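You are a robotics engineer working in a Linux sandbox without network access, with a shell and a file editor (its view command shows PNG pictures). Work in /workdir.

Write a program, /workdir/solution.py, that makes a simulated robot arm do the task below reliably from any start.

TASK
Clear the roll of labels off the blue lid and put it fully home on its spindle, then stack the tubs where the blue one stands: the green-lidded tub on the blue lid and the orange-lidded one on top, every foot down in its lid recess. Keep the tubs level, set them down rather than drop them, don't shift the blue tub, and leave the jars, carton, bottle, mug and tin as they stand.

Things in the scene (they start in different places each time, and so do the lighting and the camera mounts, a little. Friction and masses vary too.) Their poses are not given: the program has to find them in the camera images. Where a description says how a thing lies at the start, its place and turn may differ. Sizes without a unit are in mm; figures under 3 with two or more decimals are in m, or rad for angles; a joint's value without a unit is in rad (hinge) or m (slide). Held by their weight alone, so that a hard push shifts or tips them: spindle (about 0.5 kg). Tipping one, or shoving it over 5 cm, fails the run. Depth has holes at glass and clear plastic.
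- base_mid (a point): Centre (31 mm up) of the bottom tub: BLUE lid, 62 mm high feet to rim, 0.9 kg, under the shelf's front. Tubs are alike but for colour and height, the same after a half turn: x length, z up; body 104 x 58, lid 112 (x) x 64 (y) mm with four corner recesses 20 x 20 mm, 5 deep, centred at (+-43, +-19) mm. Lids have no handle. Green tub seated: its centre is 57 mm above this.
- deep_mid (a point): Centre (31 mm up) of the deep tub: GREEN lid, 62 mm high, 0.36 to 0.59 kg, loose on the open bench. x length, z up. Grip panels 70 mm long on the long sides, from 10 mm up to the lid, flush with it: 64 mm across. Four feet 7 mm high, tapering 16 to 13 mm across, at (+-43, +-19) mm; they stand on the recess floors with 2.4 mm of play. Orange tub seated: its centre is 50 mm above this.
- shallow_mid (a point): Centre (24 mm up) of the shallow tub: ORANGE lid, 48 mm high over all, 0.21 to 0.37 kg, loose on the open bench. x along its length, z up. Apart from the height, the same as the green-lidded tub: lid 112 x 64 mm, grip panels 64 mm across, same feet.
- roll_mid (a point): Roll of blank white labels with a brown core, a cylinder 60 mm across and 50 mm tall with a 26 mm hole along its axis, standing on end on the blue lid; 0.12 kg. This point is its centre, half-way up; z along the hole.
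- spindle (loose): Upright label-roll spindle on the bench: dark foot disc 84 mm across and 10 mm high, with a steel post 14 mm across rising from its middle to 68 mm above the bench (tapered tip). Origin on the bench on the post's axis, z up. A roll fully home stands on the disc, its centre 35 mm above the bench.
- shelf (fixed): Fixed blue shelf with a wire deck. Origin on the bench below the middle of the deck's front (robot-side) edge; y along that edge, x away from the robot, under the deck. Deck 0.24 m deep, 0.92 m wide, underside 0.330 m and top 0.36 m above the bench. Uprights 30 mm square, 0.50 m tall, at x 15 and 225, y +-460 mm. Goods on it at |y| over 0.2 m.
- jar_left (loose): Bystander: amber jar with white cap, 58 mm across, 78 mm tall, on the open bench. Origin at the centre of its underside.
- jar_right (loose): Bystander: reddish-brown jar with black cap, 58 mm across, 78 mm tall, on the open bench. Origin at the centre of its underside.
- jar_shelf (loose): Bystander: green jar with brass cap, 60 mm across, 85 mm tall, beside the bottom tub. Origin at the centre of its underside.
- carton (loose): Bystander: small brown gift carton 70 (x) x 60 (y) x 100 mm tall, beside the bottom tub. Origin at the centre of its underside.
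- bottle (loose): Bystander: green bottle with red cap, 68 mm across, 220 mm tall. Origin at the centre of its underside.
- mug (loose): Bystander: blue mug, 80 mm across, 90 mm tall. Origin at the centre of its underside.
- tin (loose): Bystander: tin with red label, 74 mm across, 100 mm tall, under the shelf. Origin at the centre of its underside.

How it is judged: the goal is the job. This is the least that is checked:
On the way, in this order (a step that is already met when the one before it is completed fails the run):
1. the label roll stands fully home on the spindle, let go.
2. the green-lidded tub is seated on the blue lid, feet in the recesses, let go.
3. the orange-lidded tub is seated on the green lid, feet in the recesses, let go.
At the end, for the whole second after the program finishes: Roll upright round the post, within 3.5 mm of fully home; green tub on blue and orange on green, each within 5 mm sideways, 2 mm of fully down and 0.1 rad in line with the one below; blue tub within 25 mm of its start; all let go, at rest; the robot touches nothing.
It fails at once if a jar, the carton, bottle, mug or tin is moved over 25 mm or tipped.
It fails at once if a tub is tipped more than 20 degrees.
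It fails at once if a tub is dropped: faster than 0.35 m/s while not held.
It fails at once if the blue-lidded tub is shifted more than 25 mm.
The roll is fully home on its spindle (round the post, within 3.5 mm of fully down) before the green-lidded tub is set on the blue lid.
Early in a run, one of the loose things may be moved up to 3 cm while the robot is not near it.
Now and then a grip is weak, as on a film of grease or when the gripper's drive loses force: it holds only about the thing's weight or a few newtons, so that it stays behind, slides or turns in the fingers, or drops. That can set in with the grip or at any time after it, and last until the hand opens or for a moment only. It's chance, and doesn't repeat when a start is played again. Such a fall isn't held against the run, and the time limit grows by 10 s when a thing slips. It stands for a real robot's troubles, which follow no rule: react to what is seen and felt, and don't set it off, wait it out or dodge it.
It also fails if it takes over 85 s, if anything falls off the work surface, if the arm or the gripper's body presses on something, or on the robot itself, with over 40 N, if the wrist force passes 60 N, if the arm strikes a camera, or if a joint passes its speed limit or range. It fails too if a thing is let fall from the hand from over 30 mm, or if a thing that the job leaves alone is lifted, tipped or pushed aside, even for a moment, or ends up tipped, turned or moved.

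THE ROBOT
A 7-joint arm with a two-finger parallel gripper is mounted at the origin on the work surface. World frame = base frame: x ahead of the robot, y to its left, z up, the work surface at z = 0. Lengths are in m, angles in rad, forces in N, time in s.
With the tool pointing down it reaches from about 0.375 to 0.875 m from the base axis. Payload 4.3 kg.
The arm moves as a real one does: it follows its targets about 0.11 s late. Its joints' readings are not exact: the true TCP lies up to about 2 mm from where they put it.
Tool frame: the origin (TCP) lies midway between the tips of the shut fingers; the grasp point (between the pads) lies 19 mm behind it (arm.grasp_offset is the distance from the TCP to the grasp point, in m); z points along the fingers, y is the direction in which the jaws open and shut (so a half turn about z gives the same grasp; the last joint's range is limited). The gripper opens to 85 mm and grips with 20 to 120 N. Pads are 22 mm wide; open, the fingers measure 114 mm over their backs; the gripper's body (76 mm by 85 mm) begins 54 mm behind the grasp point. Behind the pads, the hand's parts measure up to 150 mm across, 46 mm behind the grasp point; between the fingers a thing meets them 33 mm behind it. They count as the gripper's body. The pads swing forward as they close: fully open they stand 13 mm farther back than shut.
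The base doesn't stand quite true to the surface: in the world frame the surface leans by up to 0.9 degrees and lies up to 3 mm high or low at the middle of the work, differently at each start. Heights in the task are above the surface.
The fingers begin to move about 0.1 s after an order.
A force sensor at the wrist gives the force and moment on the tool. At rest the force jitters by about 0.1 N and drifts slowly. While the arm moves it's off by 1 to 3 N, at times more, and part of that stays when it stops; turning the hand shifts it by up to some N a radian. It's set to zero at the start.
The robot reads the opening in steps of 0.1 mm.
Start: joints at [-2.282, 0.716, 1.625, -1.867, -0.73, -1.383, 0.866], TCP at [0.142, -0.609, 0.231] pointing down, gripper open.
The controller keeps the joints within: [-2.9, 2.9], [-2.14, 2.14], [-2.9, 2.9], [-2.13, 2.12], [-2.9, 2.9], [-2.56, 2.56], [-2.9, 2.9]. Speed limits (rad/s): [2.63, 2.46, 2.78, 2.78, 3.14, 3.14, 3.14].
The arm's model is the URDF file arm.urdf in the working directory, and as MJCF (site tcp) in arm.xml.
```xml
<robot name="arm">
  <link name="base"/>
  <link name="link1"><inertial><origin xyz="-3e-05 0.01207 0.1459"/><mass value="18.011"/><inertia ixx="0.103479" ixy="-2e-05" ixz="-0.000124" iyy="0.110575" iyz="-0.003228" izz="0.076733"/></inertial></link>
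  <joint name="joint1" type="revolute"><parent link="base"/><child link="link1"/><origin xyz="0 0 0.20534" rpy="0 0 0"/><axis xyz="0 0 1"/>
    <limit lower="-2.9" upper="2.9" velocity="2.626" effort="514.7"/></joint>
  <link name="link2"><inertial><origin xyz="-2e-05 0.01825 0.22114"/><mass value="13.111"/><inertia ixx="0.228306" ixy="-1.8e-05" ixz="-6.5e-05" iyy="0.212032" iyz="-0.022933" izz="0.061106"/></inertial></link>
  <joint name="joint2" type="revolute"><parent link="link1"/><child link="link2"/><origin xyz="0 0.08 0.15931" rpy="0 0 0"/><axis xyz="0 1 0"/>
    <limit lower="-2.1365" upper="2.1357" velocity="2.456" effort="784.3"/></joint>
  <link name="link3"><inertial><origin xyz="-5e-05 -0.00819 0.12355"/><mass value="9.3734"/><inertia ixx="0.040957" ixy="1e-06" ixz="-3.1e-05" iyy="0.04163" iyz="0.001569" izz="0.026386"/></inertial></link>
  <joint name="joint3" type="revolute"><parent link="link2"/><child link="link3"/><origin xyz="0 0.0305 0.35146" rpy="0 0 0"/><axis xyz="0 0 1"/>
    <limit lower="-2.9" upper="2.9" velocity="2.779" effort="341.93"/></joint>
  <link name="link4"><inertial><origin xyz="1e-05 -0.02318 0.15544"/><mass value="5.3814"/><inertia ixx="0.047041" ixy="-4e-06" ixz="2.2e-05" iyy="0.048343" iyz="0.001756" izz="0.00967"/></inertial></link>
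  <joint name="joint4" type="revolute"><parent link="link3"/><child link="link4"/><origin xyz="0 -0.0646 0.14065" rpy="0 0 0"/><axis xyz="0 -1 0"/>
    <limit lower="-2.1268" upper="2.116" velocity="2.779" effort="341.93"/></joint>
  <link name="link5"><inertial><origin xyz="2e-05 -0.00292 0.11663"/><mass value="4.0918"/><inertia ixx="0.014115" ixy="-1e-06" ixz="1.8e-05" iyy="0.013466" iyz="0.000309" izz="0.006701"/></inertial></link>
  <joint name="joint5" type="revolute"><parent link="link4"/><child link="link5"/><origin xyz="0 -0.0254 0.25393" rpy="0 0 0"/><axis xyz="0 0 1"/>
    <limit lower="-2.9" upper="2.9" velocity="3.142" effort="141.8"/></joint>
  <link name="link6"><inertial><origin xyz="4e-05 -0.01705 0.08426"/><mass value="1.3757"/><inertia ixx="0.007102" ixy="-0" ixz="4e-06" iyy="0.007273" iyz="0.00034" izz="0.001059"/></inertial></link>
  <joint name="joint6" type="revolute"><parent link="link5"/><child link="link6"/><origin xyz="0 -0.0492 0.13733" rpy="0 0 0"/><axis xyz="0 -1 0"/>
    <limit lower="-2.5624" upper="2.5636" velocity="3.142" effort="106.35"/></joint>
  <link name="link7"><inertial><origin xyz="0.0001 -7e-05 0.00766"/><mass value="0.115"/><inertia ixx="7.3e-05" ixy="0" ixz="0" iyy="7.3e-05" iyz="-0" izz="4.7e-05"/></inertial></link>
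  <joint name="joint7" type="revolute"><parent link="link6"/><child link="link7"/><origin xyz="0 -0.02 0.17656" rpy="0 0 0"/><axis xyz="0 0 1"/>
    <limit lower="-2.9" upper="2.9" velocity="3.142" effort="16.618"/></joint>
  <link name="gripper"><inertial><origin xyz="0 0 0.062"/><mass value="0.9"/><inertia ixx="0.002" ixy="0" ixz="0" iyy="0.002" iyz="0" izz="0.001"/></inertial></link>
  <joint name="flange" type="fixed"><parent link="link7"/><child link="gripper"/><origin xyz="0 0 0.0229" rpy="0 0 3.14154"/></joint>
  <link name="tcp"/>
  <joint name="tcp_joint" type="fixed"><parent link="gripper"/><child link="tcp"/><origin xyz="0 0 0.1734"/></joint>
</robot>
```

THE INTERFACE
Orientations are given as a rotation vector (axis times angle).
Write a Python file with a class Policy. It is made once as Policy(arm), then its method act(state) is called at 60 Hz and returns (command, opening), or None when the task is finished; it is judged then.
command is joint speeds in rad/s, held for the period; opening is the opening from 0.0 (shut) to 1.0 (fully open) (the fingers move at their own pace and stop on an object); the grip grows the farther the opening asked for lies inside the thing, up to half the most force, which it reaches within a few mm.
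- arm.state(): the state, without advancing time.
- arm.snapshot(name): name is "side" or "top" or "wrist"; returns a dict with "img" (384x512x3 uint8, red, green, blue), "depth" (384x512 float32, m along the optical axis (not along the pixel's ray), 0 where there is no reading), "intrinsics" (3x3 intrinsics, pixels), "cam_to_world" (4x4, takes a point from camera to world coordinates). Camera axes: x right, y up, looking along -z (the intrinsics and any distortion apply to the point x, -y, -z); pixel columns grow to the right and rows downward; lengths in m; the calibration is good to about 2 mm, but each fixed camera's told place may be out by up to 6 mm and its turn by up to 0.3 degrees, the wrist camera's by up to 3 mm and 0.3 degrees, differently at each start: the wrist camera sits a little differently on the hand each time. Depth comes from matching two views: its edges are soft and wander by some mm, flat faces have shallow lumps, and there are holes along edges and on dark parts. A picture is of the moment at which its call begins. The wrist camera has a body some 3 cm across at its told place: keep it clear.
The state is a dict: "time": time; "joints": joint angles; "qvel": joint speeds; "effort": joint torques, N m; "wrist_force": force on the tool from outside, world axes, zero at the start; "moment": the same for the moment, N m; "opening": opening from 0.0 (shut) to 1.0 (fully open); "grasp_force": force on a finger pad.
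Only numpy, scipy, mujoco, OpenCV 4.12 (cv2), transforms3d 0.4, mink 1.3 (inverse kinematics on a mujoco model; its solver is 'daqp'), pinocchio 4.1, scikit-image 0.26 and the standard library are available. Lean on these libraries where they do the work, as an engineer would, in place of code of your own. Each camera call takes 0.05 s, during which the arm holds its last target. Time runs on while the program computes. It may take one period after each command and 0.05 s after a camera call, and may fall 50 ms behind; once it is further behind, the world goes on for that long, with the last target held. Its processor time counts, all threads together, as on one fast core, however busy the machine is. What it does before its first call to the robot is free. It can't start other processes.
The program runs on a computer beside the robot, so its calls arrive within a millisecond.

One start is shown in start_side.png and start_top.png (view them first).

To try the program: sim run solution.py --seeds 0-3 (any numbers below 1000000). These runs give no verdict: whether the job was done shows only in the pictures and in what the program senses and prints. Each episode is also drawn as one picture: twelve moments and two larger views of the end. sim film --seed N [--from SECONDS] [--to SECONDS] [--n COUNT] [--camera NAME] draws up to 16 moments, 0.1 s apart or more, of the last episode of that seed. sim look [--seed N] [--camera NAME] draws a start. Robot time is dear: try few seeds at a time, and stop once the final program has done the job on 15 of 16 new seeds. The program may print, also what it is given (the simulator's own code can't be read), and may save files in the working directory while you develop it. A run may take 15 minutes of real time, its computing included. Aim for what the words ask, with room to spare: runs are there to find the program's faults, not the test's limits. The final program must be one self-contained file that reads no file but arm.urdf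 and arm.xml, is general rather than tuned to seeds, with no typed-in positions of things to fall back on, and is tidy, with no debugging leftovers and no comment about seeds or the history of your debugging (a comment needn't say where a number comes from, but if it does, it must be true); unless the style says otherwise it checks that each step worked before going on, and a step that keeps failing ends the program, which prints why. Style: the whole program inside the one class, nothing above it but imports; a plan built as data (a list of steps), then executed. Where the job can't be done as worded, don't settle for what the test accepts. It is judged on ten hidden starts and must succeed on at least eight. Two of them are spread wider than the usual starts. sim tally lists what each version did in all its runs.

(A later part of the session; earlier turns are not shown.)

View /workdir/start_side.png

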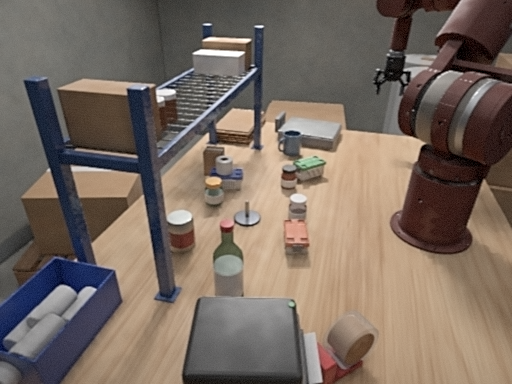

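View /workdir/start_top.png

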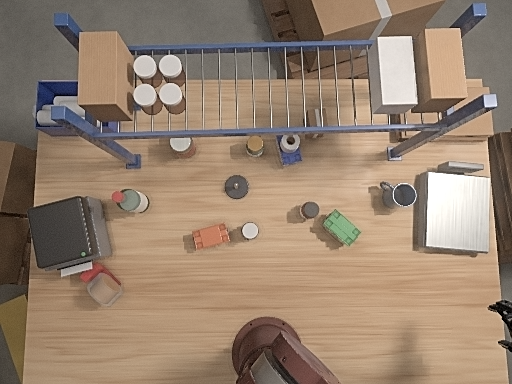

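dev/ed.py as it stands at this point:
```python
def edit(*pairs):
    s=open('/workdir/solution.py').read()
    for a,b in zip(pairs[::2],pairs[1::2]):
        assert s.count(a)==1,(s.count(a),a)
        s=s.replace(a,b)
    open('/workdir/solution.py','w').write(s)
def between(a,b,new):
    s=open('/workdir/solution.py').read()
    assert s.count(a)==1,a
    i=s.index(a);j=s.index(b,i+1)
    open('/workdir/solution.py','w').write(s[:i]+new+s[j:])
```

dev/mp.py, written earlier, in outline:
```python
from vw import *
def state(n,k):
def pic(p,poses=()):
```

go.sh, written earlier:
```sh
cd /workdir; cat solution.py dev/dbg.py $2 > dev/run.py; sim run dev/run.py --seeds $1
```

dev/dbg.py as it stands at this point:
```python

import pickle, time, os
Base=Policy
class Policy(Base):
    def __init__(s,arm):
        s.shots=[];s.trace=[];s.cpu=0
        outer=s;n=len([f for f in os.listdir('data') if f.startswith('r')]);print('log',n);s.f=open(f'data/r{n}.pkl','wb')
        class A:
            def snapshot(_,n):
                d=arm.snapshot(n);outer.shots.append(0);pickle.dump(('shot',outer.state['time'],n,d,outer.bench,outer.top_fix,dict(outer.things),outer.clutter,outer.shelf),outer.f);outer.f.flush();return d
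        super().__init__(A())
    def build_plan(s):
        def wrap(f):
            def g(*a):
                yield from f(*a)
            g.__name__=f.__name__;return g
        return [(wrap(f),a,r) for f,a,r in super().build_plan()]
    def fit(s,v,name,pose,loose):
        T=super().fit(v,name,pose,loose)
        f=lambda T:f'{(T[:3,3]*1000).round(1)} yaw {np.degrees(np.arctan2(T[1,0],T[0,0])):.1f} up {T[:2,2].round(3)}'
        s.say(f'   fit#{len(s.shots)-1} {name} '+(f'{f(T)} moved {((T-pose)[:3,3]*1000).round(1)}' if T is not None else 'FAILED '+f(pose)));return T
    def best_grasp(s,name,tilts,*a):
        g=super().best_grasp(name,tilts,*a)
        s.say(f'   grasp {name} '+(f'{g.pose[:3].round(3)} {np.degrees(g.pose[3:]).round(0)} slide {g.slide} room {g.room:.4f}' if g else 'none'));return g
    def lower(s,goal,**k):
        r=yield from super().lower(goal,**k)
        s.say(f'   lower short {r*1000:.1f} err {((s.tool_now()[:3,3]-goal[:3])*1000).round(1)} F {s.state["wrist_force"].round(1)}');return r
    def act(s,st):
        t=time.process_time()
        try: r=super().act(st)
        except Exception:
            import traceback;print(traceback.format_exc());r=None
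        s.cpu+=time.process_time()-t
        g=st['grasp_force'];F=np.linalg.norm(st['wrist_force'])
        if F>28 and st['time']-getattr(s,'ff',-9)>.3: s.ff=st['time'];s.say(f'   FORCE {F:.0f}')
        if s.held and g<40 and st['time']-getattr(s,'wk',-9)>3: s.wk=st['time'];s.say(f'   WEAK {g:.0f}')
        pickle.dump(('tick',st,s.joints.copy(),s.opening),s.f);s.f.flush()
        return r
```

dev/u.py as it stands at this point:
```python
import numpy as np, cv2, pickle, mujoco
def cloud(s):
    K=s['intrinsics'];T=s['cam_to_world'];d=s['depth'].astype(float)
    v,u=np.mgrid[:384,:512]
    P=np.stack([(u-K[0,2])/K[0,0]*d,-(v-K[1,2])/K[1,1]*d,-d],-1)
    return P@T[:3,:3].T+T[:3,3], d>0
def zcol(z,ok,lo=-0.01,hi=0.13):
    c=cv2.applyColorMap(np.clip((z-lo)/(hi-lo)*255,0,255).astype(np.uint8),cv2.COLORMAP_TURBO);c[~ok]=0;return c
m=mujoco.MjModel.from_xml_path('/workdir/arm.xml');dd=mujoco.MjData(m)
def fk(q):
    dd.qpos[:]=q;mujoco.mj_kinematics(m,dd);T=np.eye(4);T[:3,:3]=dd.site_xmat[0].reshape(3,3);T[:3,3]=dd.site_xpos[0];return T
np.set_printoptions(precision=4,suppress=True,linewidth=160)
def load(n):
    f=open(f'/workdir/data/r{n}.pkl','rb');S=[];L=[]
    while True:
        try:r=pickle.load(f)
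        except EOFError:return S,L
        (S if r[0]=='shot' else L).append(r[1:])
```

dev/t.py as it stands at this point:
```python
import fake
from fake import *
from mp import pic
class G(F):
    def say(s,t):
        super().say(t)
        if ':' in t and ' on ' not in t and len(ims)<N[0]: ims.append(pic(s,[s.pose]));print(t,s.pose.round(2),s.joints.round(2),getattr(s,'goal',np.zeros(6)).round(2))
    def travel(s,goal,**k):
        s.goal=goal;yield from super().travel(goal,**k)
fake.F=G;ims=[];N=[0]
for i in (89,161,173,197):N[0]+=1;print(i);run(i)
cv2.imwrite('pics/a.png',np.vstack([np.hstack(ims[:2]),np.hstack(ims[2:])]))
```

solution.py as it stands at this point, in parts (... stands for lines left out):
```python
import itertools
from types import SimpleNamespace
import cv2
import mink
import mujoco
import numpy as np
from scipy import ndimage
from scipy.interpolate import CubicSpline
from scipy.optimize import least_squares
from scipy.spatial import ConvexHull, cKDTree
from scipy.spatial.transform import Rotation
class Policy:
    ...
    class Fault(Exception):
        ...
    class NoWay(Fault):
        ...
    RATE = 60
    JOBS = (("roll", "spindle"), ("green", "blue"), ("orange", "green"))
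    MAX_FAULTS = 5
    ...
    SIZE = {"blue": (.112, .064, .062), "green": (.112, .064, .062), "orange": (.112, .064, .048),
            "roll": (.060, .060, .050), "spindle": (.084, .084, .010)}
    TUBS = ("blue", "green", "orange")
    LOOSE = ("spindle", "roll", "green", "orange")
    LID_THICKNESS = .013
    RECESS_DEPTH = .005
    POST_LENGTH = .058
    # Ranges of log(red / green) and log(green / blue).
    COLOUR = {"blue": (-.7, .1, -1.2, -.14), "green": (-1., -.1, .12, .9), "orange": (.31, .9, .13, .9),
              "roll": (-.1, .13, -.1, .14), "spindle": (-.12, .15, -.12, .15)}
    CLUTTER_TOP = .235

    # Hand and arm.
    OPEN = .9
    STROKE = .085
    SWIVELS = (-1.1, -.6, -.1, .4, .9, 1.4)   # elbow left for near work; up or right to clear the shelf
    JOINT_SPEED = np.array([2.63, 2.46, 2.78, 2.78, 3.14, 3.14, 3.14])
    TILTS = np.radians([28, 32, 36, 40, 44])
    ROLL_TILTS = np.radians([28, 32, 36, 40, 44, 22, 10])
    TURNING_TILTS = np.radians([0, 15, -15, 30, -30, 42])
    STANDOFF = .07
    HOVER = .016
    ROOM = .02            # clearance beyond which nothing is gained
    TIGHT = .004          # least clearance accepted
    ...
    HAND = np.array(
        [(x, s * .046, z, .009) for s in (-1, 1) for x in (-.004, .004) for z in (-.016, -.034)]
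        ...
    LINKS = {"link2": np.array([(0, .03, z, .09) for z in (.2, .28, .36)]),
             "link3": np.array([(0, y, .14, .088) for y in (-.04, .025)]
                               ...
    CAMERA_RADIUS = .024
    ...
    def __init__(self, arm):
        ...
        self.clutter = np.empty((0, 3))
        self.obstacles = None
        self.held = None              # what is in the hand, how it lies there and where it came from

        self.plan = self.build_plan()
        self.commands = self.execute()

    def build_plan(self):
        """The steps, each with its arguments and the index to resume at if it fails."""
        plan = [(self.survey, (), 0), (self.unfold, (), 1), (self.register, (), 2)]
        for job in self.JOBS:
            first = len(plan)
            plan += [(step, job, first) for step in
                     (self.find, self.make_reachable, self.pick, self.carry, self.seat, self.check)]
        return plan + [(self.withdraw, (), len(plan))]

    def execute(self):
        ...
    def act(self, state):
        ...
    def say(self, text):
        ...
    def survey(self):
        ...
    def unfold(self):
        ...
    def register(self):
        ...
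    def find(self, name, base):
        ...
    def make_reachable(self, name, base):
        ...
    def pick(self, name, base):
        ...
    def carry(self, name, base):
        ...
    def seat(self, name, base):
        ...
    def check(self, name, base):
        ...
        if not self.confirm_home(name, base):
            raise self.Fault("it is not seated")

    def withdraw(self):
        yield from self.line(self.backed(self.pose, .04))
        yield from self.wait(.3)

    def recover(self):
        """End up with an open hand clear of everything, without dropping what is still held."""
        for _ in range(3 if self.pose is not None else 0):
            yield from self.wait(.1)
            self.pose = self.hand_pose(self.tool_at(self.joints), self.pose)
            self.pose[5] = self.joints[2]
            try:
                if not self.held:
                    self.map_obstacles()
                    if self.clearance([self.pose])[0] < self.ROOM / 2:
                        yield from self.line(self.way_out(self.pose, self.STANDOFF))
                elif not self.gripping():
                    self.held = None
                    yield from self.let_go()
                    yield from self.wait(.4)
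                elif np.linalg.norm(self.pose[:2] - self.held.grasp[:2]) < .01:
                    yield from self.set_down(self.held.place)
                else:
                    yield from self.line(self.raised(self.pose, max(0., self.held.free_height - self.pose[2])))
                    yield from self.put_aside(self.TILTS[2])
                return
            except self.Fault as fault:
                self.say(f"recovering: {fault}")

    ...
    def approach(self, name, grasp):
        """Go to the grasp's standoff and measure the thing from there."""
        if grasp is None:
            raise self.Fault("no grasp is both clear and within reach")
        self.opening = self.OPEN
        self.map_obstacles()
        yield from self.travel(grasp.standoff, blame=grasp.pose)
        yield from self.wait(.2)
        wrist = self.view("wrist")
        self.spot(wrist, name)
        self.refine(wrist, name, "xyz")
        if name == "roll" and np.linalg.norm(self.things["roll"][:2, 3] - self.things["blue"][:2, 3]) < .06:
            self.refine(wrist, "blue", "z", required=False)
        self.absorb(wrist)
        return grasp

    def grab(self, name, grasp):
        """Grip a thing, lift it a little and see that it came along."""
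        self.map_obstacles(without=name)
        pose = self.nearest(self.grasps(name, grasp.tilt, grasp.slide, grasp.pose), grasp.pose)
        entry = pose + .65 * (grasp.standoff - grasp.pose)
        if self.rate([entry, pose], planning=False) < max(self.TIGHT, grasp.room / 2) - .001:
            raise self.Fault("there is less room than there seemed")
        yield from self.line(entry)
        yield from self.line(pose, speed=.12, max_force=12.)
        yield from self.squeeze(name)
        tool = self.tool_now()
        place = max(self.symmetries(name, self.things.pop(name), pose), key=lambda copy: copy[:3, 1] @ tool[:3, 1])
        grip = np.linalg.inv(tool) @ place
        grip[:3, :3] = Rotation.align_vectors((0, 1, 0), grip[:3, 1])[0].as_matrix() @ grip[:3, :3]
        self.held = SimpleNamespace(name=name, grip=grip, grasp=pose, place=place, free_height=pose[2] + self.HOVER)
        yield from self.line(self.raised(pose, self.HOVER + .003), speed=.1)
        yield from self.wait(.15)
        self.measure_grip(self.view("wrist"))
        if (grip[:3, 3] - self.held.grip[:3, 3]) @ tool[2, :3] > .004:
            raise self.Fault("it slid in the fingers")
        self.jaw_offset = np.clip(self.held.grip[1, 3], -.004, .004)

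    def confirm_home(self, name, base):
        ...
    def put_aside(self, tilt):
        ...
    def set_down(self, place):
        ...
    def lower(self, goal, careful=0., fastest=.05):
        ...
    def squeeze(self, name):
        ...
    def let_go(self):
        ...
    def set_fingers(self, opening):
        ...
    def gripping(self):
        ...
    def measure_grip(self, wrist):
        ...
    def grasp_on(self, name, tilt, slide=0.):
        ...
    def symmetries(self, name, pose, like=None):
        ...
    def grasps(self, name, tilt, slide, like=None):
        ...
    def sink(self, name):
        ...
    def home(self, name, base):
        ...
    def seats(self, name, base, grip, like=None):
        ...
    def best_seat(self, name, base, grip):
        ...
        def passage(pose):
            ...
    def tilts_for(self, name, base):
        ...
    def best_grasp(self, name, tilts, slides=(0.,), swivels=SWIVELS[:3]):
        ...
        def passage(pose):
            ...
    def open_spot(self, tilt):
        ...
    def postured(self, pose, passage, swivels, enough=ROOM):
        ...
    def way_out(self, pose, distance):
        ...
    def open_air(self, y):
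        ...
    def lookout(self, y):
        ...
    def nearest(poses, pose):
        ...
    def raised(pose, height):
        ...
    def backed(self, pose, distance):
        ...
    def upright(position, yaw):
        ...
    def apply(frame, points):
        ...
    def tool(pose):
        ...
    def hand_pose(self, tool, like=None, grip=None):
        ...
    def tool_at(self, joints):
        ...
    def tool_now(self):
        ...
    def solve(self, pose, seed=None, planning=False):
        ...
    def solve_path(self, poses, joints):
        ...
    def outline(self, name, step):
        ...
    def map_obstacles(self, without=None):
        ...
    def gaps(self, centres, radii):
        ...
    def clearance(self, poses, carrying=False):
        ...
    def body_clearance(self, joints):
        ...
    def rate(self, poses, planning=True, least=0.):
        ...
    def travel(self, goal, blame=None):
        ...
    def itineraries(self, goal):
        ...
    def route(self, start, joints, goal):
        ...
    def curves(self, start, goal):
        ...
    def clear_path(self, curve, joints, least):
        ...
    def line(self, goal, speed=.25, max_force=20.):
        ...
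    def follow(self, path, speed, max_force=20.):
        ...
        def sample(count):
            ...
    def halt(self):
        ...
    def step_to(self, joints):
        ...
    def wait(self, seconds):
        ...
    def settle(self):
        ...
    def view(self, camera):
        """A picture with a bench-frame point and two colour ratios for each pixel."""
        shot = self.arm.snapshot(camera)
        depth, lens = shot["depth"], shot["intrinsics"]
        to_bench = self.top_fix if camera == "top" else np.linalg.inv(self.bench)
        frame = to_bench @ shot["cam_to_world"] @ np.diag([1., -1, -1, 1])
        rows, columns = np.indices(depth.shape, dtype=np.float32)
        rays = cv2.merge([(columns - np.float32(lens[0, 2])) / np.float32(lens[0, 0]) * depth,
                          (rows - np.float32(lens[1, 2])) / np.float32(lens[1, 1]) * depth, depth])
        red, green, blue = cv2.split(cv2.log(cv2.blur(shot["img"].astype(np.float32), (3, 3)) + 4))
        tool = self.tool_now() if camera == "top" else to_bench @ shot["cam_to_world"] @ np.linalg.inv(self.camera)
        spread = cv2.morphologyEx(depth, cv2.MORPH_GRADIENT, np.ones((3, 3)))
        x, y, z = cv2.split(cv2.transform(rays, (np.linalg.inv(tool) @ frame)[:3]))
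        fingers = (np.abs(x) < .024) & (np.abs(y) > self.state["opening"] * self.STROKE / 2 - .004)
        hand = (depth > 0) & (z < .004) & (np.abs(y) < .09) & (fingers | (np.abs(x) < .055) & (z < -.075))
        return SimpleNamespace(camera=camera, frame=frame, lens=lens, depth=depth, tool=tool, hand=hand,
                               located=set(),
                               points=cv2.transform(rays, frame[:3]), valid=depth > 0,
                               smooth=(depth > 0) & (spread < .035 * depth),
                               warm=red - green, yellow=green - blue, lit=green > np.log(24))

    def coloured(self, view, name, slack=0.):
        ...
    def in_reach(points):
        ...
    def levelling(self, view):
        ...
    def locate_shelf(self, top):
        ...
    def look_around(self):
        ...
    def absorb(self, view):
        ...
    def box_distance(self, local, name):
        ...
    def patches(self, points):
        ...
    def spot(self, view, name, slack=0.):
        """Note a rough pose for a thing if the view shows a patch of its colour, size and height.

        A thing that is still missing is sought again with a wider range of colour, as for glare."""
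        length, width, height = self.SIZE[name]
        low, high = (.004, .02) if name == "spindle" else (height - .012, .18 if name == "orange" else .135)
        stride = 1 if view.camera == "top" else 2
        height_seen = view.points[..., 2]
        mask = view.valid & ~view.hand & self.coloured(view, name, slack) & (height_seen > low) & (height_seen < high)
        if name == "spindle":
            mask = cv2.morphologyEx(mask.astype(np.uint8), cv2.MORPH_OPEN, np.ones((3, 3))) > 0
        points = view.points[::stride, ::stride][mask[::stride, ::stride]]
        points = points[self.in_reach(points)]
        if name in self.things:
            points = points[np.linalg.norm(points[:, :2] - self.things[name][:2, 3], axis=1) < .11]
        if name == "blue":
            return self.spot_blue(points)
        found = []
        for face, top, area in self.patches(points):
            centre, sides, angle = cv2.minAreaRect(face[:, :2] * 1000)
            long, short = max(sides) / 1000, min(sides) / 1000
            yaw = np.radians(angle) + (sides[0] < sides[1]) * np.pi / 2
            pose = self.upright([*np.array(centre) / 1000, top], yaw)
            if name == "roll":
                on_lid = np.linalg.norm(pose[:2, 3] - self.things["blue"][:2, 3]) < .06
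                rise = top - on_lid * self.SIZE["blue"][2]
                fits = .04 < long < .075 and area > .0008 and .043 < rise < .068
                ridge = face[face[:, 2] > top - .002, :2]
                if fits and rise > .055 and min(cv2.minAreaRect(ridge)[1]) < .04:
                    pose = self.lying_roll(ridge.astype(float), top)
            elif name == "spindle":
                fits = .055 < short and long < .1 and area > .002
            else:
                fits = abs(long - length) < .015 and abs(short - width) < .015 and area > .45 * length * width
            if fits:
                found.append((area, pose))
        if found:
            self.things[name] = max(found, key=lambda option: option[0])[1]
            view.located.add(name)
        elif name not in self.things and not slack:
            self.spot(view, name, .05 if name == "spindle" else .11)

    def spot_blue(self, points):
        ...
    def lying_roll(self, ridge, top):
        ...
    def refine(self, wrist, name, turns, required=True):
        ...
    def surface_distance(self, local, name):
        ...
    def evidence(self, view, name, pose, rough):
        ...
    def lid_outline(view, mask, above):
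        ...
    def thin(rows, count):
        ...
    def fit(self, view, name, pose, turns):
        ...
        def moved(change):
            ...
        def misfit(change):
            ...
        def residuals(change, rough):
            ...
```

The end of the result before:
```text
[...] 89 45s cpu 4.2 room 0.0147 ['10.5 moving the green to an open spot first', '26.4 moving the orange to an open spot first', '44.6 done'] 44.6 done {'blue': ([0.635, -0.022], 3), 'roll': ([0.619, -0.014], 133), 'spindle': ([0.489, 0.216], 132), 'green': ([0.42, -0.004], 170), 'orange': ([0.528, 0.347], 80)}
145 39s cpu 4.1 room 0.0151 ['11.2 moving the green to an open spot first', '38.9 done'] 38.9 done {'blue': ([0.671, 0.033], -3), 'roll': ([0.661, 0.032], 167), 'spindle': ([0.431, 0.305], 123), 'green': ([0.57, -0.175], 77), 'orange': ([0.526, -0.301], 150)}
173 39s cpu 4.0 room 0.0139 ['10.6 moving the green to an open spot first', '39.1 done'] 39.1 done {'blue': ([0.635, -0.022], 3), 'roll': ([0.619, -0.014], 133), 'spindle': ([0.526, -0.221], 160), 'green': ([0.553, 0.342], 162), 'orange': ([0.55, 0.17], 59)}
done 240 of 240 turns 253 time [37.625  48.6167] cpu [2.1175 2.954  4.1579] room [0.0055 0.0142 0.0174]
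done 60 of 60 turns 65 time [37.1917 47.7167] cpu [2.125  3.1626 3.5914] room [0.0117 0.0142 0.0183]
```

```bash
cd /workdir/dev; python - <<'E'
from ed import *
edit('''        if name == "roll" and np.linalg.norm(self.things["roll"][:2, 3] - self.things["blue"][:2, 3]) < .06:
            self.refine(wrist, "blue", "z", required=False)
''','''        for support in ("blue", "spindle") if name == "roll" else ():
            if self.apart(name, support) < .06:
                self.refine(wrist, support, "z", required=False)
''',
'''        tool = self.tool_now()
        place = max''','''        tool = self.tool_now()
        lift = self.HOVER + .003 + (self.POST_LENGTH if self.apart(name, "spindle") < .015 else 0)
        place = max''',
'free_height=pose[2] + self.HOVER)','free_height=pose[2] + lift)',
'self.raised(pose, self.HOVER + .003), speed=.1)','self.raised(pose, lift), speed=.1)',
'''        self.jaw_offset = np.clip(self.held.grip[1, 3], -.004, .004)
''','''        if self.state["grasp_force"] < self.FIRM_GRIP:
            raise self.Fault("the grip is weak")
        self.jaw_offset = np.clip(self.held.grip[1, 3], -.004, .004)

    def apart(self, name, other):
        return np.linalg.norm(self.things[name][:2, 3] - self.things[other][:2, 3]) if other in self.things else np.inf
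''',
'''    STROKE = .085
''','''    STROKE = .085
    FIRM_GRIP = 30.       # N; a sound grip reads about 60
''',
'''        return plan + [(self.withdraw, (), len(plan))]''','''        return plan + [(self.withdraw, (), len(plan)), (self.review, (), len(plan) + 1)]''',
'''    def recover(self):''','''    def review(self):
        """See that the green tub was still seated when the orange one went on."""
        yield from self.wait(.3)
        self.placed.discard("green")
        if not self.confirm_home("green", "blue"):
            raise self.Fault("the green tub has been unseated")

    def recover(self):''',
'''        yield from self.line(self.backed(self.pose, .04))
        yield from self.wait(.3)
''','''        yield from self.line(self.backed(self.pose, .04))
''')
E
cat > inj.tmpl <<'E'

Dbg=Policy
class Policy(Dbg):
    SC=SCEN
    win=(-1,-1,0)
    def carry(s,name,base):
        sc=s.SC.pop(name,None)
        if sc: s.win=(s.state['time']+sc[0],s.state['time']+sc[0]+sc[1],sc[2]);s.say(f'INJECT {name} {sc}')
        yield from super().carry(name,base)
    def act(s,st):
        r=super().act(st)
        if r is not None and s.win[0]<st['time']<s.win[1]: return r[0],s.win[2]/85
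        return r
E
sed "s/SCEN/{'roll':(.7,.15,66),'green':(1.2,.15,70)}/" inj.tmpl > inj.py; bash go.sh 2,6 dev/inj.py 2>&1 | cut -c1-150
```

```text
seed 2: stopped at 46.29 s: the program stopped with an error, or used up its computing time (46.29 s, 3.08 s of it while the program computed)
  peaks (forces smoothed over 0.04 s; joint_speed as a share of its limit): {'wrist_N': 8.81, 'joint_speed': 0.71}
  printed:
    Traceback (most recent call last):
      File "/workdir/dev/run.py", line 1263, in act
        r=super().act(st)
      File "/workdir/dev/run.py", line 1251, in act
        pickle.dump(('tick',st,s.joints.copy(),s.opening),s.f);s.f.flush()
                                                               ~~~~~~~~~^^
    OSError: [Errno 27] File too large
    log 13
      2.6 s     grasp roll [0.676 0.036 0.084] [  0.  28. -63.] slide 0.0 room 0.0200
      2.6 s     grasp roll [0.676 0.036 0.084] [  0.  28. -63.] slide 0.0 room 0.0200
      4.1 s     fit#7 roll [665.1  35.6 112.6] yaw 174.0 up [-0.004 -0.007] moved [-5.3  0.7 -0. ]
      4.1 s     fit#7 blue [671.2  33.7  62.5] yaw -14.5 up [0. 0.] moved [-1.   0.3 -0.4]
      6.6 s     fit#8 roll [662.4  37.5 128.6] yaw -0.0 up [ 0.004 -0.002] moved [-1.   2.8  1.3]
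      6.6 s  INJECT roll (0.7, 0.15, 66)
      7.4 s     WEAK 4
      7.8 s     fit#9 roll FAILED [495.9  15.3 156.6] yaw 30.0 up [-0.006  0.002]
      7.8 s  seat roll: it is not where it should be in the hand
     11.9 s     grasp roll none
     11.9 s     grasp roll [ 0.574 -0.023  0.022] [60. -0. 23.] slide -0.018 room 0.0160
     11.9 s  moving the roll to an open spot first
     13.7 s     fit#18 roll [577.   13.7  48.7] yaw 3.5 up [ 0.003 -0.004] moved [-4.6 20.6 -1. ]
     16.2 s     fit#19 roll [579.3  12.5  66.5] yaw 59.8 up [0.001 0.011] moved [ 0.6 -0.4  0.8]
     18.6 s     fit#21 roll [469.9 298.3  70.8] yaw 57.4 up [ 0.004 -0.001] moved [-0.2 -0.   0.1]
     20.8 s     lower short 0.1 err [0.5 0.4 0.1] F [-2.4  0.7  7. ]
     21.6 s     grasp roll [0.484 0.301 0.022] [ 30.  28. -63.] slide 0.0 room 0.0200
     23.1 s     fit#22 roll [475.2 297.6  51. ] yaw 110.9 up [0.005 0.004] moved [ 1.6 -0.  -0.4]
     25.6 s     fit#23 roll [473.5 297.6  68.5] yaw 30.0 up [ 0.002 -0.002] moved [-0.7 -0.8  1.6]
     27.6 s     fit#24 roll [497.1  17.8 156.5] yaw 30.1 up [0.003 0.005] moved [ 0.1  0.1 -0.1]
     27.6 s     fit#24 spindle [490.3  17.3  10.1] yaw 123.6 up [0. 0.] moved [ 1.5  1.4 -0.6]
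     33.0 s     lower short 0.1 err [ 0.5  0.3 -0. ] F [-1.3 -3.1  8. ]
     33.9 s     fit#25 roll [490.6  17.2  60. ] yaw 30.0 up [0.005 0.004] moved [-0.1 -0.3 -0.1]
     33.9 s  roll on spindle: 0.4 mm aside, -0.2 mm up, turned 0.000 rad, leaning 0.006 rad
     33.9 s     grasp green [0.498 0.436 0.041] [ 13.  40. -63.] slide 0.0 room 0.0172
     33.9 s     grasp green [0.498 0.436 0.041] [ 13.  40. -63.] slide 0.0 room 0.0172
     35.9 s     fit#28 green [482.6 437.4  64.3] yaw 13.6 up [ 0.003 -0.   ] moved [-4.3 -1.  -0.6]
     38.4 s     fit#29 green [482.5 438.1  82.3] yaw 13.7 up [ 0.005 -0.001] moved [-0.4  0.   1.1]
     38.4 s  INJECT green (1.2, 0.15, 70)
     38.4 s  carry green: no clear way there
     39.3 s     fit#30 green [482.5 437.4  80.5] yaw 13.6 up [0.004 0.001] moved [ 0.1 -0.1  0. ]
     39.7 s     WEAK 4
     39.8 s     lower short 9.4 err [ 0.2 -0.3  9.4] F [-1.2 -0.8 -0.3]
     40.5 s     grasp green none
     40.5 s     grasp green [0.483 0.439 0.036] [195.  -0. -63.] slide 0 room 0.0160
     40.5 s  moving the green to an open spot first
     43.7 s     fit#33 green [478.5 430.4  62.1] yaw 14.5 up [-0.005  0.005] moved [ 0.   0.7 -0.7]
    Traceback (most recent call last):
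      File "/workdir/dev/run.py", line 1244, in act
        try: r=super().act(st)
               ~~~~~~~~~~~^^^^
      File "/workdir/dev/run.py", line 147, in act
        command = next(self.commands, None)
      File "/workdir/dev/run.py", line 128, in execute
        yield from step(*args)
      File "/workdir/dev/run.py", line 1229, in g
        yield from f(*a)
      File "/workdir/dev/run.py", line 225, in make_reachable
        yield from self.grab(name, (yield from self.approach(name, other)))
      File "/workdir/dev/run.py", line 348, in grab
        self.measure_grip(self.view("wrist"))
                          ~~~~~~~~~^^^^^^^^^
      File "/workdir/dev/run.py", line 917, in view
        shot = self.arm.snapshot(camera)
      File "/workdir/dev/run.py", line 1224, in snapshot
        d=arm.snapshot(n);outer.shots.append(0);pickle.dump(('shot',outer.state['time'],n,d,outer.bench,outer.top_fix,dict(outer.things),outer.clutter
                                                ~~~~~~~~~~~^^^^^^^^^^^^^^^^^^^^^^^^^^^^^^^^^^^^^^^^^^^^^^^^^^^^^^^^^^^^^^^^^^^^^^^^^^^^^^^^^^^^^^^^^^^
    OSError: [Errno 27] File too large
    
    Exception ignored in: <_io.BufferedWriter name='data/r13.pkl'>
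    OSError: [Errno 27] File too large
seed 6: ran (36.12 s, 1.77 s of it while the program computed)
  peaks (forces smoothed over 0.04 s; joint_speed as a share of its limit): {'wrist_N': 14.96, 'joint_speed': 0.71}
  printed:
    log 14
      2.6 s     grasp roll [0.696 0.015 0.084] [  0.  28. -63.] slide 0.0 room 0.0200
      2.6 s     grasp roll [0.696 0.015 0.084] [  0.  28. -63.] slide 0.0 room 0.0200
      4.0 s     fit#7 roll [684.7  15.6 110.7] yaw 160.5 up [0.    0.002] moved [-4.2  0.3 -0.1]
      4.0 s     fit#7 blue [679.1  17.4  60.8] yaw -5.2 up [0. 0.] moved [ 0.4 -1.9 -3.3]
      6.1 s     WEAK 8
      6.5 s     fit#8 roll [685.6  17.8 112.2] yaw -0.0 up [-0.001 -0.002] moved [  2.8   2.8 -13.2]
      6.5 s  pick roll: it slid in the fingers
      6.7 s     fit#9 roll [687.2  18.9 112.9] yaw 0.1 up [-0.006 -0.002] moved [-0.2 -0.1 -0.1]
      8.0 s     lower short -0.3 err [ 1.2  0.6 -0.5] F [ 3.6 -3.2 16.9]
      8.8 s     grasp roll [0.696 0.017 0.083] [  0.  28. -63.] slide 0.0 room 0.0200
      8.8 s     grasp roll [0.696 0.017 0.083] [  0.  28. -63.] slide 0.0 room 0.0200
      9.6 s     fit#12 roll [685.5  16.1 110.9] yaw 177.9 up [-0.003  0.002] moved [-3.  -0.7 -0. ]
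      9.6 s     fit#12 blue [679.1  17.4  60.8] yaw -5.2 up [0. 0.] moved [-0.1 -0.  -0. ]
     12.1 s     fit#13 roll [683.   18.3 125.6] yaw -0.0 up [-0.001 -0.002] moved [-0.7  2.6 -0.1]
     12.1 s  INJECT roll (0.7, 0.15, 66)
     12.9 s     WEAK 6
     13.2 s  carry roll: the grip was lost
     14.5 s     grasp roll [ 0.544 -0.128  0.02 ] [-30.  28. -63.] slide 0.0 room 0.0200
     14.5 s     grasp roll [ 0.544 -0.128  0.02 ] [-30.  28. -63.] slide 0.0 room 0.0200
     16.0 s     fit#16 roll [ 538.2 -121.1   48.6] yaw 146.7 up [ 0.003 -0.001] moved [-1.7 -0.1 -0.3]
     18.5 s     fit#17 roll [ 536.9 -119.8   66.2] yaw -29.9 up [-0.001 -0.002] moved [-0.6  0.6  1.4]
     19.9 s     fit#18 roll [ 458.8 -352.3  155.8] yaw -0.1 up [0.019 0.004] moved [ 2.1 -0.  -1.5]
     19.9 s     fit#18 spindle [ 455.8 -355.8    6.8] yaw 87.6 up [0. 0.] moved [ 3.8  0.3 -0.9]
     25.4 s     lower short -0.2 err [ 0.6  0.1 -0.3] F [ 0.8 -4.8  8.6]
     26.3 s     fit#19 roll [ 456.1 -356.2   56.6] yaw 0.0 up [ 0.005 -0.003] moved [-0.3 -0.5  0.1]
     26.3 s  roll on spindle: 0.5 mm aside, -0.3 mm up, turned 0.000 rad, leaning 0.006 rad
     26.3 s     grasp green [0.545 0.045 0.034] [ -7.  28. -63.] slide 0.0 room 0.0200
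     26.3 s     grasp green [0.545 0.045 0.034] [ -7.  28. -63.] slide 0.0 room 0.0200
     28.0 s     fit#22 green [537.7  47.9  61.6] yaw 173.2 up [0.001 0.006] moved [ 1.7 -0.  -1.1]
     30.5 s     fit#23 green [535.2  48.   77.6] yaw -6.9 up [ 0.012 -0.004] moved [-1.2  0.2  0.3]
     30.5 s  INJECT green (1.2, 0.15, 70)
     31.8 s     WEAK 1
     32.1 s     fit#24 green [679.7  -6.6 126.4] yaw -5.3 up [ 0.042 -0.   ] moved [ 10.6 -23.7 -29.6]
     32.1 s     fit#24 blue [679.3  16.7  60.9] yaw -5.2 up [0. 0.] moved [ 0.2 -0.7  0.1]
     32.2 s  seat green: the grip was lost
     33.6 s     grasp green none
     33.6 s     grasp green none
     33.6 s  make_reachable green: no grasp is both clear and within reach
     33.9 s     grasp green none
     33.9 s     grasp green none
     33.9 s  make_reachable green: no grasp is both clear and within reach
     34.2 s     grasp green none
     34.2 s     grasp green none
     34.2 s  make_reachable green: no grasp is both clear and within reach
     34.5 s     grasp green none
     34.5 s     grasp green none
     34.5 s  make_reachable green: no grasp is both clear and within reach
     34.8 s  giving up: 'make_reachable green' keeps failing (no grasp is both clear and within reach)
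seed 2 drawn, picture: /workdir/pics/film_29_2.png
seed 6 drawn, picture: /workdir/pics/film_29_6.png
2 run
```

```bash
cd /workdir/dev; wc -l ../solution.py; grep -c "def " ../solution.py; grep "def " ../solution.py | sort | uniq -d; python - <<'E'
s=open('dbg.py').read()
s=s.replace("pickle.dump(('shot'","outer.roll_log();pickle.dump(('shot'").replace("s.f=open(f'data/r{n}.pkl','wb')","s.f=open(f'data/r{n}.pkl','wb');s.n=n")
s=s.replace("    def build_plan","    def roll_log(s):\n        if len(s.shots)%20==0:s.f=open(f'data/x{s.n}_{len(s.shots)//20}.pkl','wb')\n    def build_plan")
open('dbg.py','w').write(s)
s=open('u.py').read()
s=s[:s.index('def load')]+'''def load(n):
    import glob
    S=[];L=[]
    for fn in [f'/workdir/data/r{n}.pkl']+sorted(glob.glob(f'/workdir/data/x{n}_*')):
        f=open(fn,'rb')
        while True:
            try:r=pickle.load(f)
            except Exception:break
            (S if r[0]=='shot' else L).append(r[1:])
    return S,L
'''
open('u.py','w').write(s)
E
cat > t.py <<'E'
from mp import *
ims=[]
p=state(14,-1);p.goods_front=.033;print(desc(p.things['green']),desc(p.things['blue']));p.map_obstacles(without='green')
for t in (28,32,40):
  for sl in (0,-.018,.018):
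    g=p.grasps('green',np.radians(t),sl);g=min(g,key=lambda g:abs(g[3]));gp=p.gaps(p.apply(p.tool(g),p.hand[:,:3]),p.hand[:,3]);print(t,sl,gp.min(),gp.argmin())
ims.append(pic(p,[g]));ims.append(cv2.resize(p.arm.d['wrist']['img'][...,::-1],(960,560)))
p=state(13,29);p.goods_front=.033;ims.append(pic(p,[p.pose]));print(p.pose,p.joints)
S,L=load(13);print([(i,round(s[0],1),s[1],'roll' in s[5] and s[5]['roll'][:3,3].round(3).tolist()) for i,s in enumerate(S)][9:20])
ims.append(cv2.resize(np.vstack([np.hstack([S[k][2]['img'] for k in (11,12)]),np.hstack([S[k][2]['img'] for k in (16,17)])])[...,::-1],(960,560)))
cv2.imwrite('pics/a.png',np.vstack([np.hstack(ims[:2]),np.hstack(ims[2:])]))
E
python t.py
```

View /workdir/pics/a.png

```text
1214 ../solution.py
95
        def passage(pose):
[675.0533 -56.8534  63.9877] yaw 169.81 up [0. 0.] [679.2886  16.659   60.9186] yaw -5.23 up [0. 0.]
28 0 -0.018333618805129157 12
28 -0.018 -0.010028988692643924 9
28 0.018 -0.02074742367224664 12
32 0 -0.020401682689251664 12
32 -0.018 -0.009342938381750744 8
32 0.018 -0.019090742035806903 12
40 0 -0.014469033690506308 12
40 -0.018 -0.011339668965471315 8
40 0.018 -0.01963246362042394 12
[ 0.4954  0.4388  0.0619  0.2372  0.6949 -1.1   ] [ 1.5609  1.3258 -1.1    -1.7215  1.832  -0.4413  2.5023]
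[(9, 7.8, 'wrist', False), (10, 9.2, 'top', False), (11, 9.2, 'wrist', False), (12, 10.3, 'top', False), (13, 10.3, 'wrist', False), (14, 10.8, 'top', False), (15, 10.8, 'wrist', False), (16, 11.9, 'top', False), (17, 11.9, 'wrist', False), (18, 13.7, 'wrist', [0.582, -0.007, 0.05]), (19, 16.2, 'wrist', False)]
```

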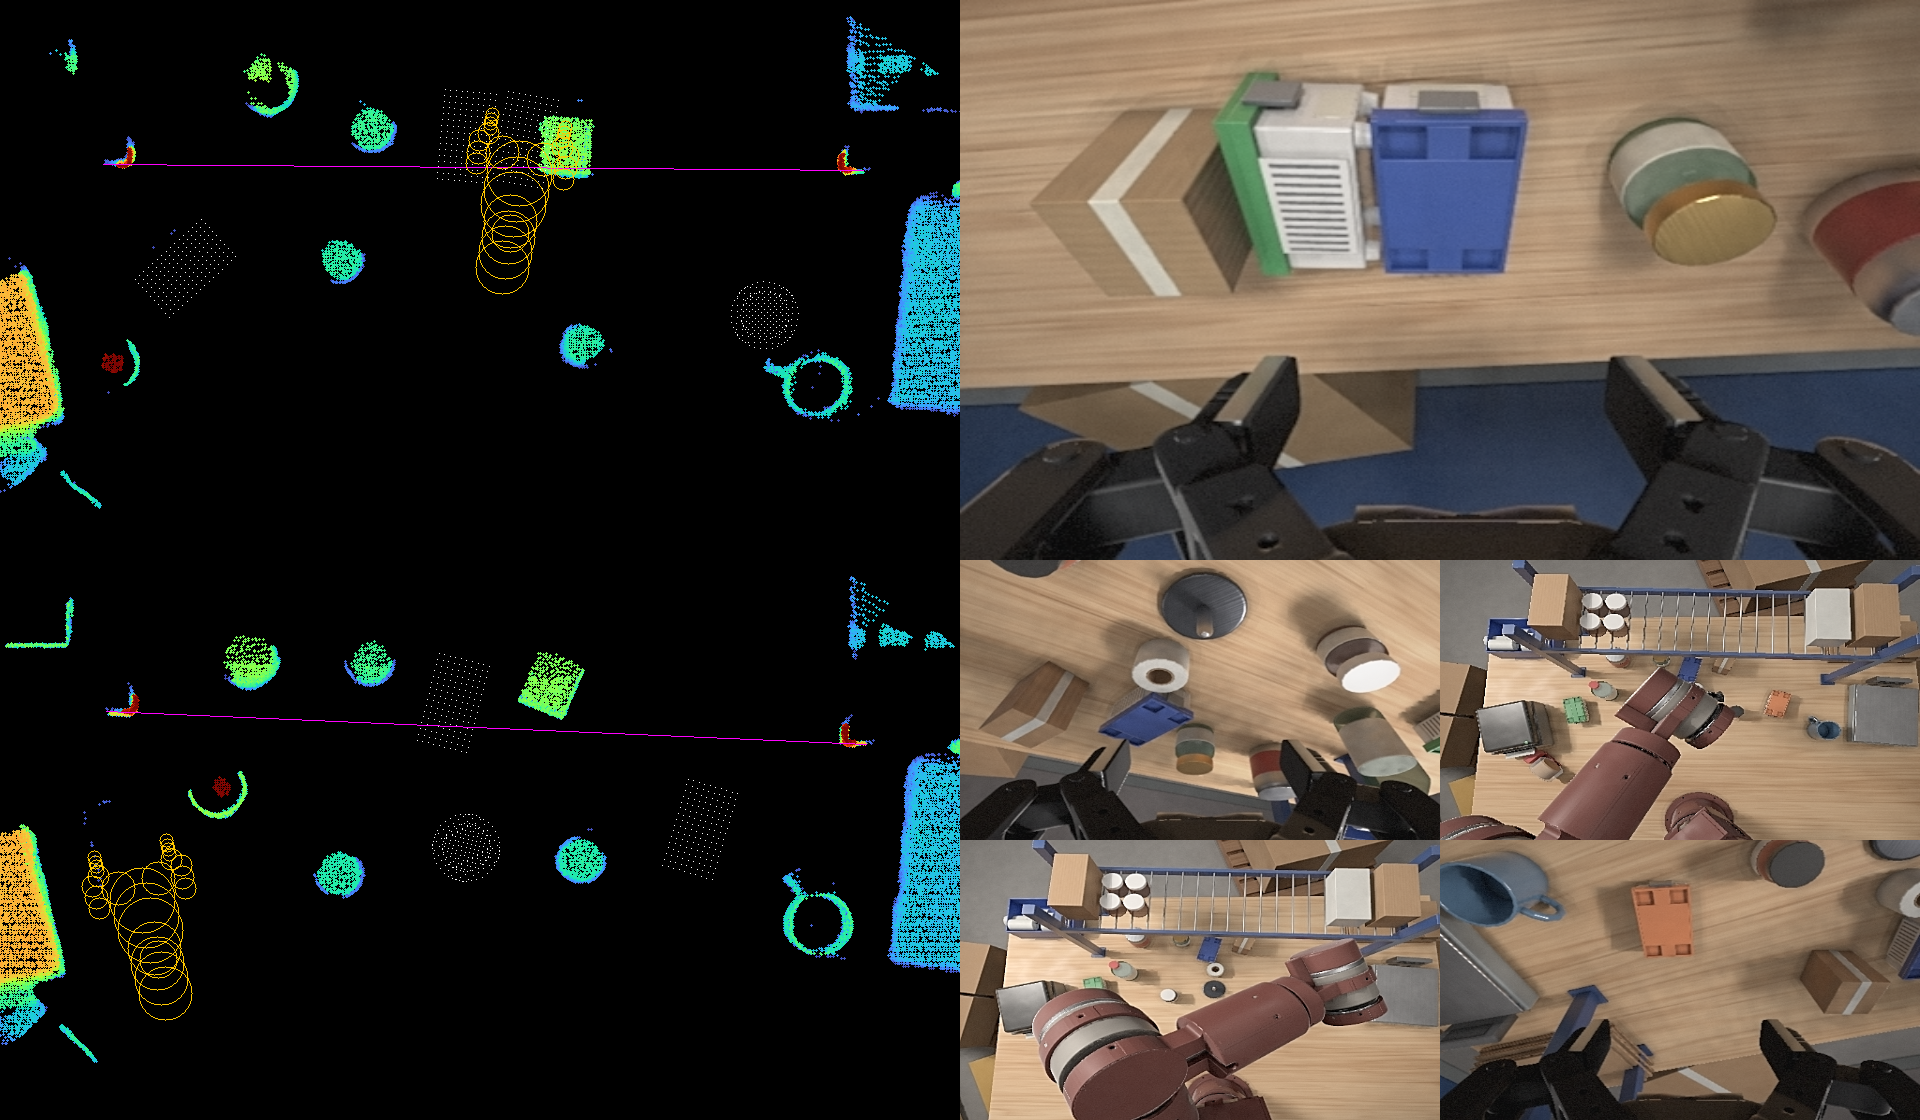

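```bash
cd /workdir/dev; python - <<'E'
from ed import *
edit('''        if name == "blue":
            return self.spot_blue(points)
''','''        if name == "blue":
            return self.spot_blue(points)
        for tub in self.things.keys() & self.TUBS if name == "roll" else ():
            points = points[self.box_distance(self.apply(np.linalg.inv(self.things[tub]), points), tub) > .009]
''',
'''                fits = .04 < long < .075 and area > .0008 and .043 < rise < .068
''','''                whole = short > .042 or name not in self.things
                fits = whole and .04 < long < .075 and area > .0008 and .043 < rise < .068
''')
E
cat > lie.py <<'E'

Dbg=Policy
class Policy(Dbg):
    first=True
    def carry(s,name,base):
        if name=='roll' and s.first:
            s.first=False;s.map_obstacles();best=None
            for r in (.45,.5):
              for a in np.arange(-.5,.6,.1):
                for yaw in (1.2,1.9):
                    p=np.array([r*np.cos(a),r*np.sin(a),.034,a+yaw,-.85,-1.1]);c=s.clearance([p],True)[0]
                    if (best is None or c>best[0]) and s.rate([p,s.raised(p,.07)])>=.02:best=(c,p)
            yield from s.travel(best[1]);yield from s.wait(.3);s.say('INJECT lying');s.held=None
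            yield from s.let_go();yield from s.wait(1)
            raise s.Fault('injected')
        yield from super().carry(name,base)
E
bash go.sh 8 dev/lie.py 2>&1 | cut -c1-150; sed "s/SCEN/{'green':(.35,.3,63.75),'orange':(.5,.04,65)}/" inj.tmpl > inj.py; bash go.sh 9 dev/inj.py 2>&1 | cut -c1-150
```

```text
seed 8: ran (66.87 s, 3.12 s of it while the program computed)
  peaks (forces smoothed over 0.04 s; joint_speed as a share of its limit): {'wrist_N': 21.54, 'joint_speed': 0.7}
  printed:
    log 15
      2.6 s     grasp roll [0.674 0.01  0.084] [  0.  28. -63.] slide 0.0 room 0.0200
      2.6 s     grasp roll [0.674 0.01  0.084] [  0.  28. -63.] slide 0.0 room 0.0200
      4.0 s     fit#7 roll [663.2   8.1 112. ] yaw 13.2 up [ 0.005 -0.005] moved [-3.8  0.  -0.2]
      4.0 s     fit#7 blue [674.5   8.2  61.9] yaw -1.7 up [0. 0.] moved [-0.5 -1.6 -3. ]
      6.5 s     fit#8 roll [659.9   8.9 127. ] yaw 0.0 up [ 0.003 -0.003] moved [-1.   1.   0.3]
      8.8 s  INJECT lying
     10.6 s  carry roll: injected
     10.7 s     grasp roll none
     10.7 s     grasp roll none
     10.7 s  make_reachable roll: no grasp is both clear and within reach
     11.0 s     grasp roll [0.333 0.154 0.016] [133. -50. -63.] slide 0.0 room 0.0200
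     11.0 s     grasp roll [0.333 0.154 0.016] [133. -50. -63.] slide 0.0 room 0.0200
     12.3 s     fit#13 roll [309.1 177.2  29.2] yaw 130.6 up [-0.647  0.762] moved [ 1.8 -2.1  0.5]
     14.9 s     fit#14 roll [308.7 176.9  49.1] yaw 137.0 up [-0.649  0.761] moved [ 0.3 -1.2  3.8]
     19.4 s     fit#15 roll [426.1 231.6 154.3] yaw -75.0 up [-0.001  0.003] moved [-0.   0.2  0. ]
     19.4 s     fit#15 spindle [434.2 234.2  11.6] yaw 111.1 up [0. 0.] moved [ 0.3  0.7 -0.6]
     24.6 s     lower short 0.4 err [0.1 0.4 0.3] F [2.9 6.5 2.3]
     25.6 s     fit#16 roll [434.5 234.6  61.7] yaw -75.0 up [-0.011 -0.003] moved [ 0.2 -0.  -0.3]
     25.6 s  roll on spindle: 0.5 mm aside, 0.1 mm up, turned 0.000 rad, leaning 0.011 rad
     25.6 s     grasp green none
     25.6 s     grasp green [ 0.436 -0.11   0.035] [-33.  -0. -63.] slide 0 room 0.0160
     25.6 s  moving the green to an open spot first
     29.9 s     fit#19 green [ 435.2 -112.    62. ] yaw 147.5 up [ 0.    -0.003] moved [-2.2  1.5 -0.5]
     32.4 s     fit#20 green [ 434.1 -110.5   79.6] yaw -32.5 up [-0.001 -0.003] moved [-1.   0.3  1.4]
     33.6 s     fit#22 green [ 435.2 -109.4   85.5] yaw 35.8 up [0.005 0.003] moved [ 0.1 -0.  -0.1]
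     35.5 s     lower short -0.1 err [ 0.3  0.1 -0.2] F [-1.   4.1  1.6]
     36.2 s     grasp green [ 0.442 -0.106  0.033] [ 36.  28. -63.] slide 0.0 room 0.0200
     37.3 s     fit#23 green [ 432.9 -111.    61.6] yaw 35.6 up [0.008 0.001] moved [-1.6  0.1 -0.4]
     39.9 s     fit#24 green [ 431.8 -111.2   77.1] yaw 35.7 up [0.011 0.009] moved [-1.3 -1.4  0.8]
     42.1 s     fit#25 green [665.6  10.2 158.1] yaw -1.5 up [-0.012  0.003] moved [-0.2  0.   0.3]
     42.1 s     fit#25 blue [674.3   8.2  62. ] yaw -1.7 up [0. 0.] moved [-0.2 -0.   0.1]
     45.3 s     lower short 0.5 err [0.2 1.5 0.3] F [-3.5  4.5  3.9]
     46.1 s     fit#26 green [674.2   9.7 119. ] yaw -1.7 up [0.004 0.002] moved [-0.3  0.  -0.4]
     46.1 s  green on blue: 1.5 mm aside, -0.0 mm up, turned 0.000 rad, leaning 0.005 rad
     46.1 s     grasp orange none
     46.1 s     grasp orange [ 0.526 -0.237  0.02 ] [89. -0. 23.] slide 0 room 0.0160
     46.1 s  moving the orange to an open spot first
     48.0 s     fit#29 orange [ 521.  -240.2   47.1] yaw 87.8 up [0.007 0.001] moved [ 1.1 -4.  -0.5]
     50.5 s     fit#30 orange [ 522.7 -241.2   66. ] yaw 87.5 up [-0.005  0.001] moved [0.6 0.6 2. ]
     51.4 s     fit#32 orange [ 520.4 -238.9   70.7] yaw 50.8 up [ 0.002 -0.001] moved [-0.2  0.1 -0. ]
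     53.6 s     lower short 0.1 err [ 0.7 -0.2  0. ] F [-1.7  5.5 21.6]
     54.4 s     grasp orange [ 0.529 -0.23   0.023] [ 50.  36. -63.] slide 0.0 room 0.0200
     56.2 s     fit#33 orange [ 517.8 -238.1   47.1] yaw 50.4 up [0.012 0.001] moved [ 0.7 -0.3 -0.6]
     58.4 s     WEAK 34
     58.7 s     fit#34 orange [ 518.7 -240.    64.8] yaw 50.4 up [0.003 0.012] moved [-0.  -0.3  1.3]
     60.8 s     fit#35 orange [660.1  11.7 197.1] yaw -1.7 up [ 0.012 -0.001] moved [-0.   0.1 -0.2]
     60.8 s     fit#35 green [674.    9.5 118.9] yaw -1.7 up [0.004 0.002] moved [-0.2 -0.1 -0.1]
     61.4 s     WEAK 34
     64.0 s     lower short 0.1 err [ 0.3  0.3 -0.1] F [-1.   5.5 -0.2]
     64.9 s     fit#36 orange [674.5   9.6 162.1] yaw -2.1 up [0.005 0.004] moved [ 0.  -0.2  0.2]
     64.9 s  orange on green: 0.3 mm aside, 0.2 mm up, turned 0.006 rad, leaning 0.001 rad
     65.6 s  green on blue: 1.4 mm aside, -0.1 mm up, turned 0.000 rad, leaning 0.005 rad
     65.6 s  done
seed 8 drawn, picture: /workdir/pics/film_30_8.png
1 run
seed 9: ran (52.96 s, 1.93 s of it while the program computed)
  peaks (forces smoothed over 0.04 s; joint_speed as a share of its limit): {'wrist_N': 16.53, 'joint_speed': 0.71}
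  printed:
    log 16
      2.6 s     grasp roll [0.675 0.068 0.084] [  0.  28. -63.] slide 0.0 room 0.0200
      2.6 s     grasp roll [0.675 0.068 0.084] [  0.  28. -63.] slide 0.0 room 0.0200
      4.0 s     fit#7 roll [664.7  69.4 111.4] yaw 174.0 up [-0.001 -0.002] moved [-2.7 -1.3 -0.2]
      4.0 s     fit#7 blue [678.   72.4  61.6] yaw 13.7 up [0. 0.] moved [ 0.4  2.4 -5.5]
      6.6 s     fit#8 roll [661.9  71.8 127.3] yaw -0.0 up [ 0.006 -0.002] moved [-0.7  3.2  1.4]
      8.9 s     fit#9 roll [ 478.1 -382.2  157.9] yaw -0.1 up [-0.007  0.001] moved [-0.1  0.1 -0.1]
      8.9 s     fit#9 spindle [ 478.8 -381.2    7.1] yaw 92.1 up [0. 0.] moved [ 3.6  0.1 -0.9]
     14.4 s     lower short -0.5 err [ 0.5  0.1 -0.6] F [-4.  -2.7  7.4]
     15.3 s     fit#10 roll [ 478.6 -381.2   56.7] yaw 0.0 up [ 0.008 -0.004] moved [-0.7 -0.1  0.2]
     15.3 s  roll on spindle: 0.2 mm aside, -0.4 mm up, turned 0.000 rad, leaning 0.009 rad
     15.3 s     grasp green [0.479 0.36  0.035] [102.  28.  -6.] slide 0.0 room 0.0200
     15.3 s     grasp green [0.479 0.36  0.035] [102.  28.  -6.] slide 0.0 room 0.0200
     17.5 s     fit#13 green [476.6 346.1  61.5] yaw 105.5 up [-0.006  0.   ] moved [-0.6 -2.1 -0.5]
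     20.0 s     fit#14 green [479.6 346.5  79. ] yaw 105.4 up [-0.008  0.003] moved [1.5 0.6 0.9]
     20.0 s  INJECT green (0.35, 0.3, 63.75)
     20.5 s     WEAK 19
     20.9 s  carry green: the grip was lost
     22.2 s     grasp green [0.452 0.348 0.033] [ 97.  28. -63.] slide 0.0 room 0.0200
     22.2 s     grasp green [0.452 0.348 0.033] [ 97.  28. -63.] slide 0.0 room 0.0200
     23.6 s     fit#17 green [450.5 334.6  61.6] yaw 96.2 up [-0.006  0.004] moved [ 0.4 -5.5 -0.5]
     26.1 s     fit#18 green [450.2 335.2  79.1] yaw 96.2 up [-0.     0.003] moved [0.3 0.2 0.8]
     28.1 s     fit#19 green [667.1  71.1 156.4] yaw 13.9 up [-0.002 -0.001] moved [-0.1 -0.1  0.2]
     28.1 s     fit#19 blue [677.1  72.3  61.3] yaw 13.7 up [0. 0.] moved [-0.9 -0.1 -0.3]
     31.3 s     lower short -0.1 err [ 0.3  0.2 -0.1] F [-6.5 -1.1  8.6]
     32.2 s     fit#20 green [676.7  72.3 118. ] yaw 13.9 up [0.003 0.002] moved [-0.6 -0.2 -0.1]
     32.2 s  green on blue: 0.3 mm aside, -0.3 mm up, turned 0.004 rad, leaning 0.004 rad
     32.2 s     grasp orange none
     32.2 s     grasp orange [0.482 0.037 0.021] [145.  -0. -63.] slide 0 room 0.0160
     32.2 s  moving the orange to an open spot first
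     34.3 s     fit#23 orange [478.6  30.   47.2] yaw 149.0 up [-0.004  0.006] moved [ 2.6 -1.1 -0.7]
     36.8 s     fit#24 orange [477.8  30.6  64.2] yaw 149.0 up [-0.006  0.001] moved [-1.1  0.1  1.2]
     38.3 s     fit#26 orange [475.4  32.1  70.1] yaw 54.1 up [0.002 0.002] moved [-0.  -0.4  0. ]
     40.4 s     lower short -0.2 err [ 0.2  0.5 -0.2] F [-1.3  0.2  4. ]
     41.2 s     grasp orange [0.487 0.039 0.023] [ 54.  36. -63.] slide 0.0 room 0.0200
     42.3 s     fit#27 orange [475.6  30.2  46.1] yaw 53.9 up [0.005 0.004] moved [-1.9 -0.9 -1.1]
     44.9 s     fit#28 orange [476.5  28.8  60.9] yaw 53.9 up [0.007 0.014] moved [-0.2 -0.7  0.1]
     44.9 s  INJECT orange (0.5, 0.04, 65)
     45.6 s     WEAK 5
     46.9 s     fit#29 orange [660.3  71.1 189.9] yaw 14.2 up [0.013 0.002] moved [-0.6  0.  -5.4]
     46.9 s     fit#29 green [676.4  72.6 118. ] yaw 13.9 up [0.003 0.002] moved [-0.4  0.3 -0. ]
     50.1 s     lower short -0.5 err [ 0.3  0.4 -0.6] F [-3.6 -1.7  5.3]
     51.0 s     fit#30 orange [676.1  73.  160.8] yaw 13.5 up [0.006 0.001] moved [-0.7 -0.1  0.3]
     51.0 s  orange on green: 0.4 mm aside, -0.3 mm up, turned 0.007 rad, leaning 0.003 rad
     51.7 s  green on blue: 0.8 mm aside, -0.3 mm up, turned 0.004 rad, leaning 0.004 rad
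     51.7 s  done
seed 9 drawn, picture: /workdir/pics/film_31_9.png
1 run
```

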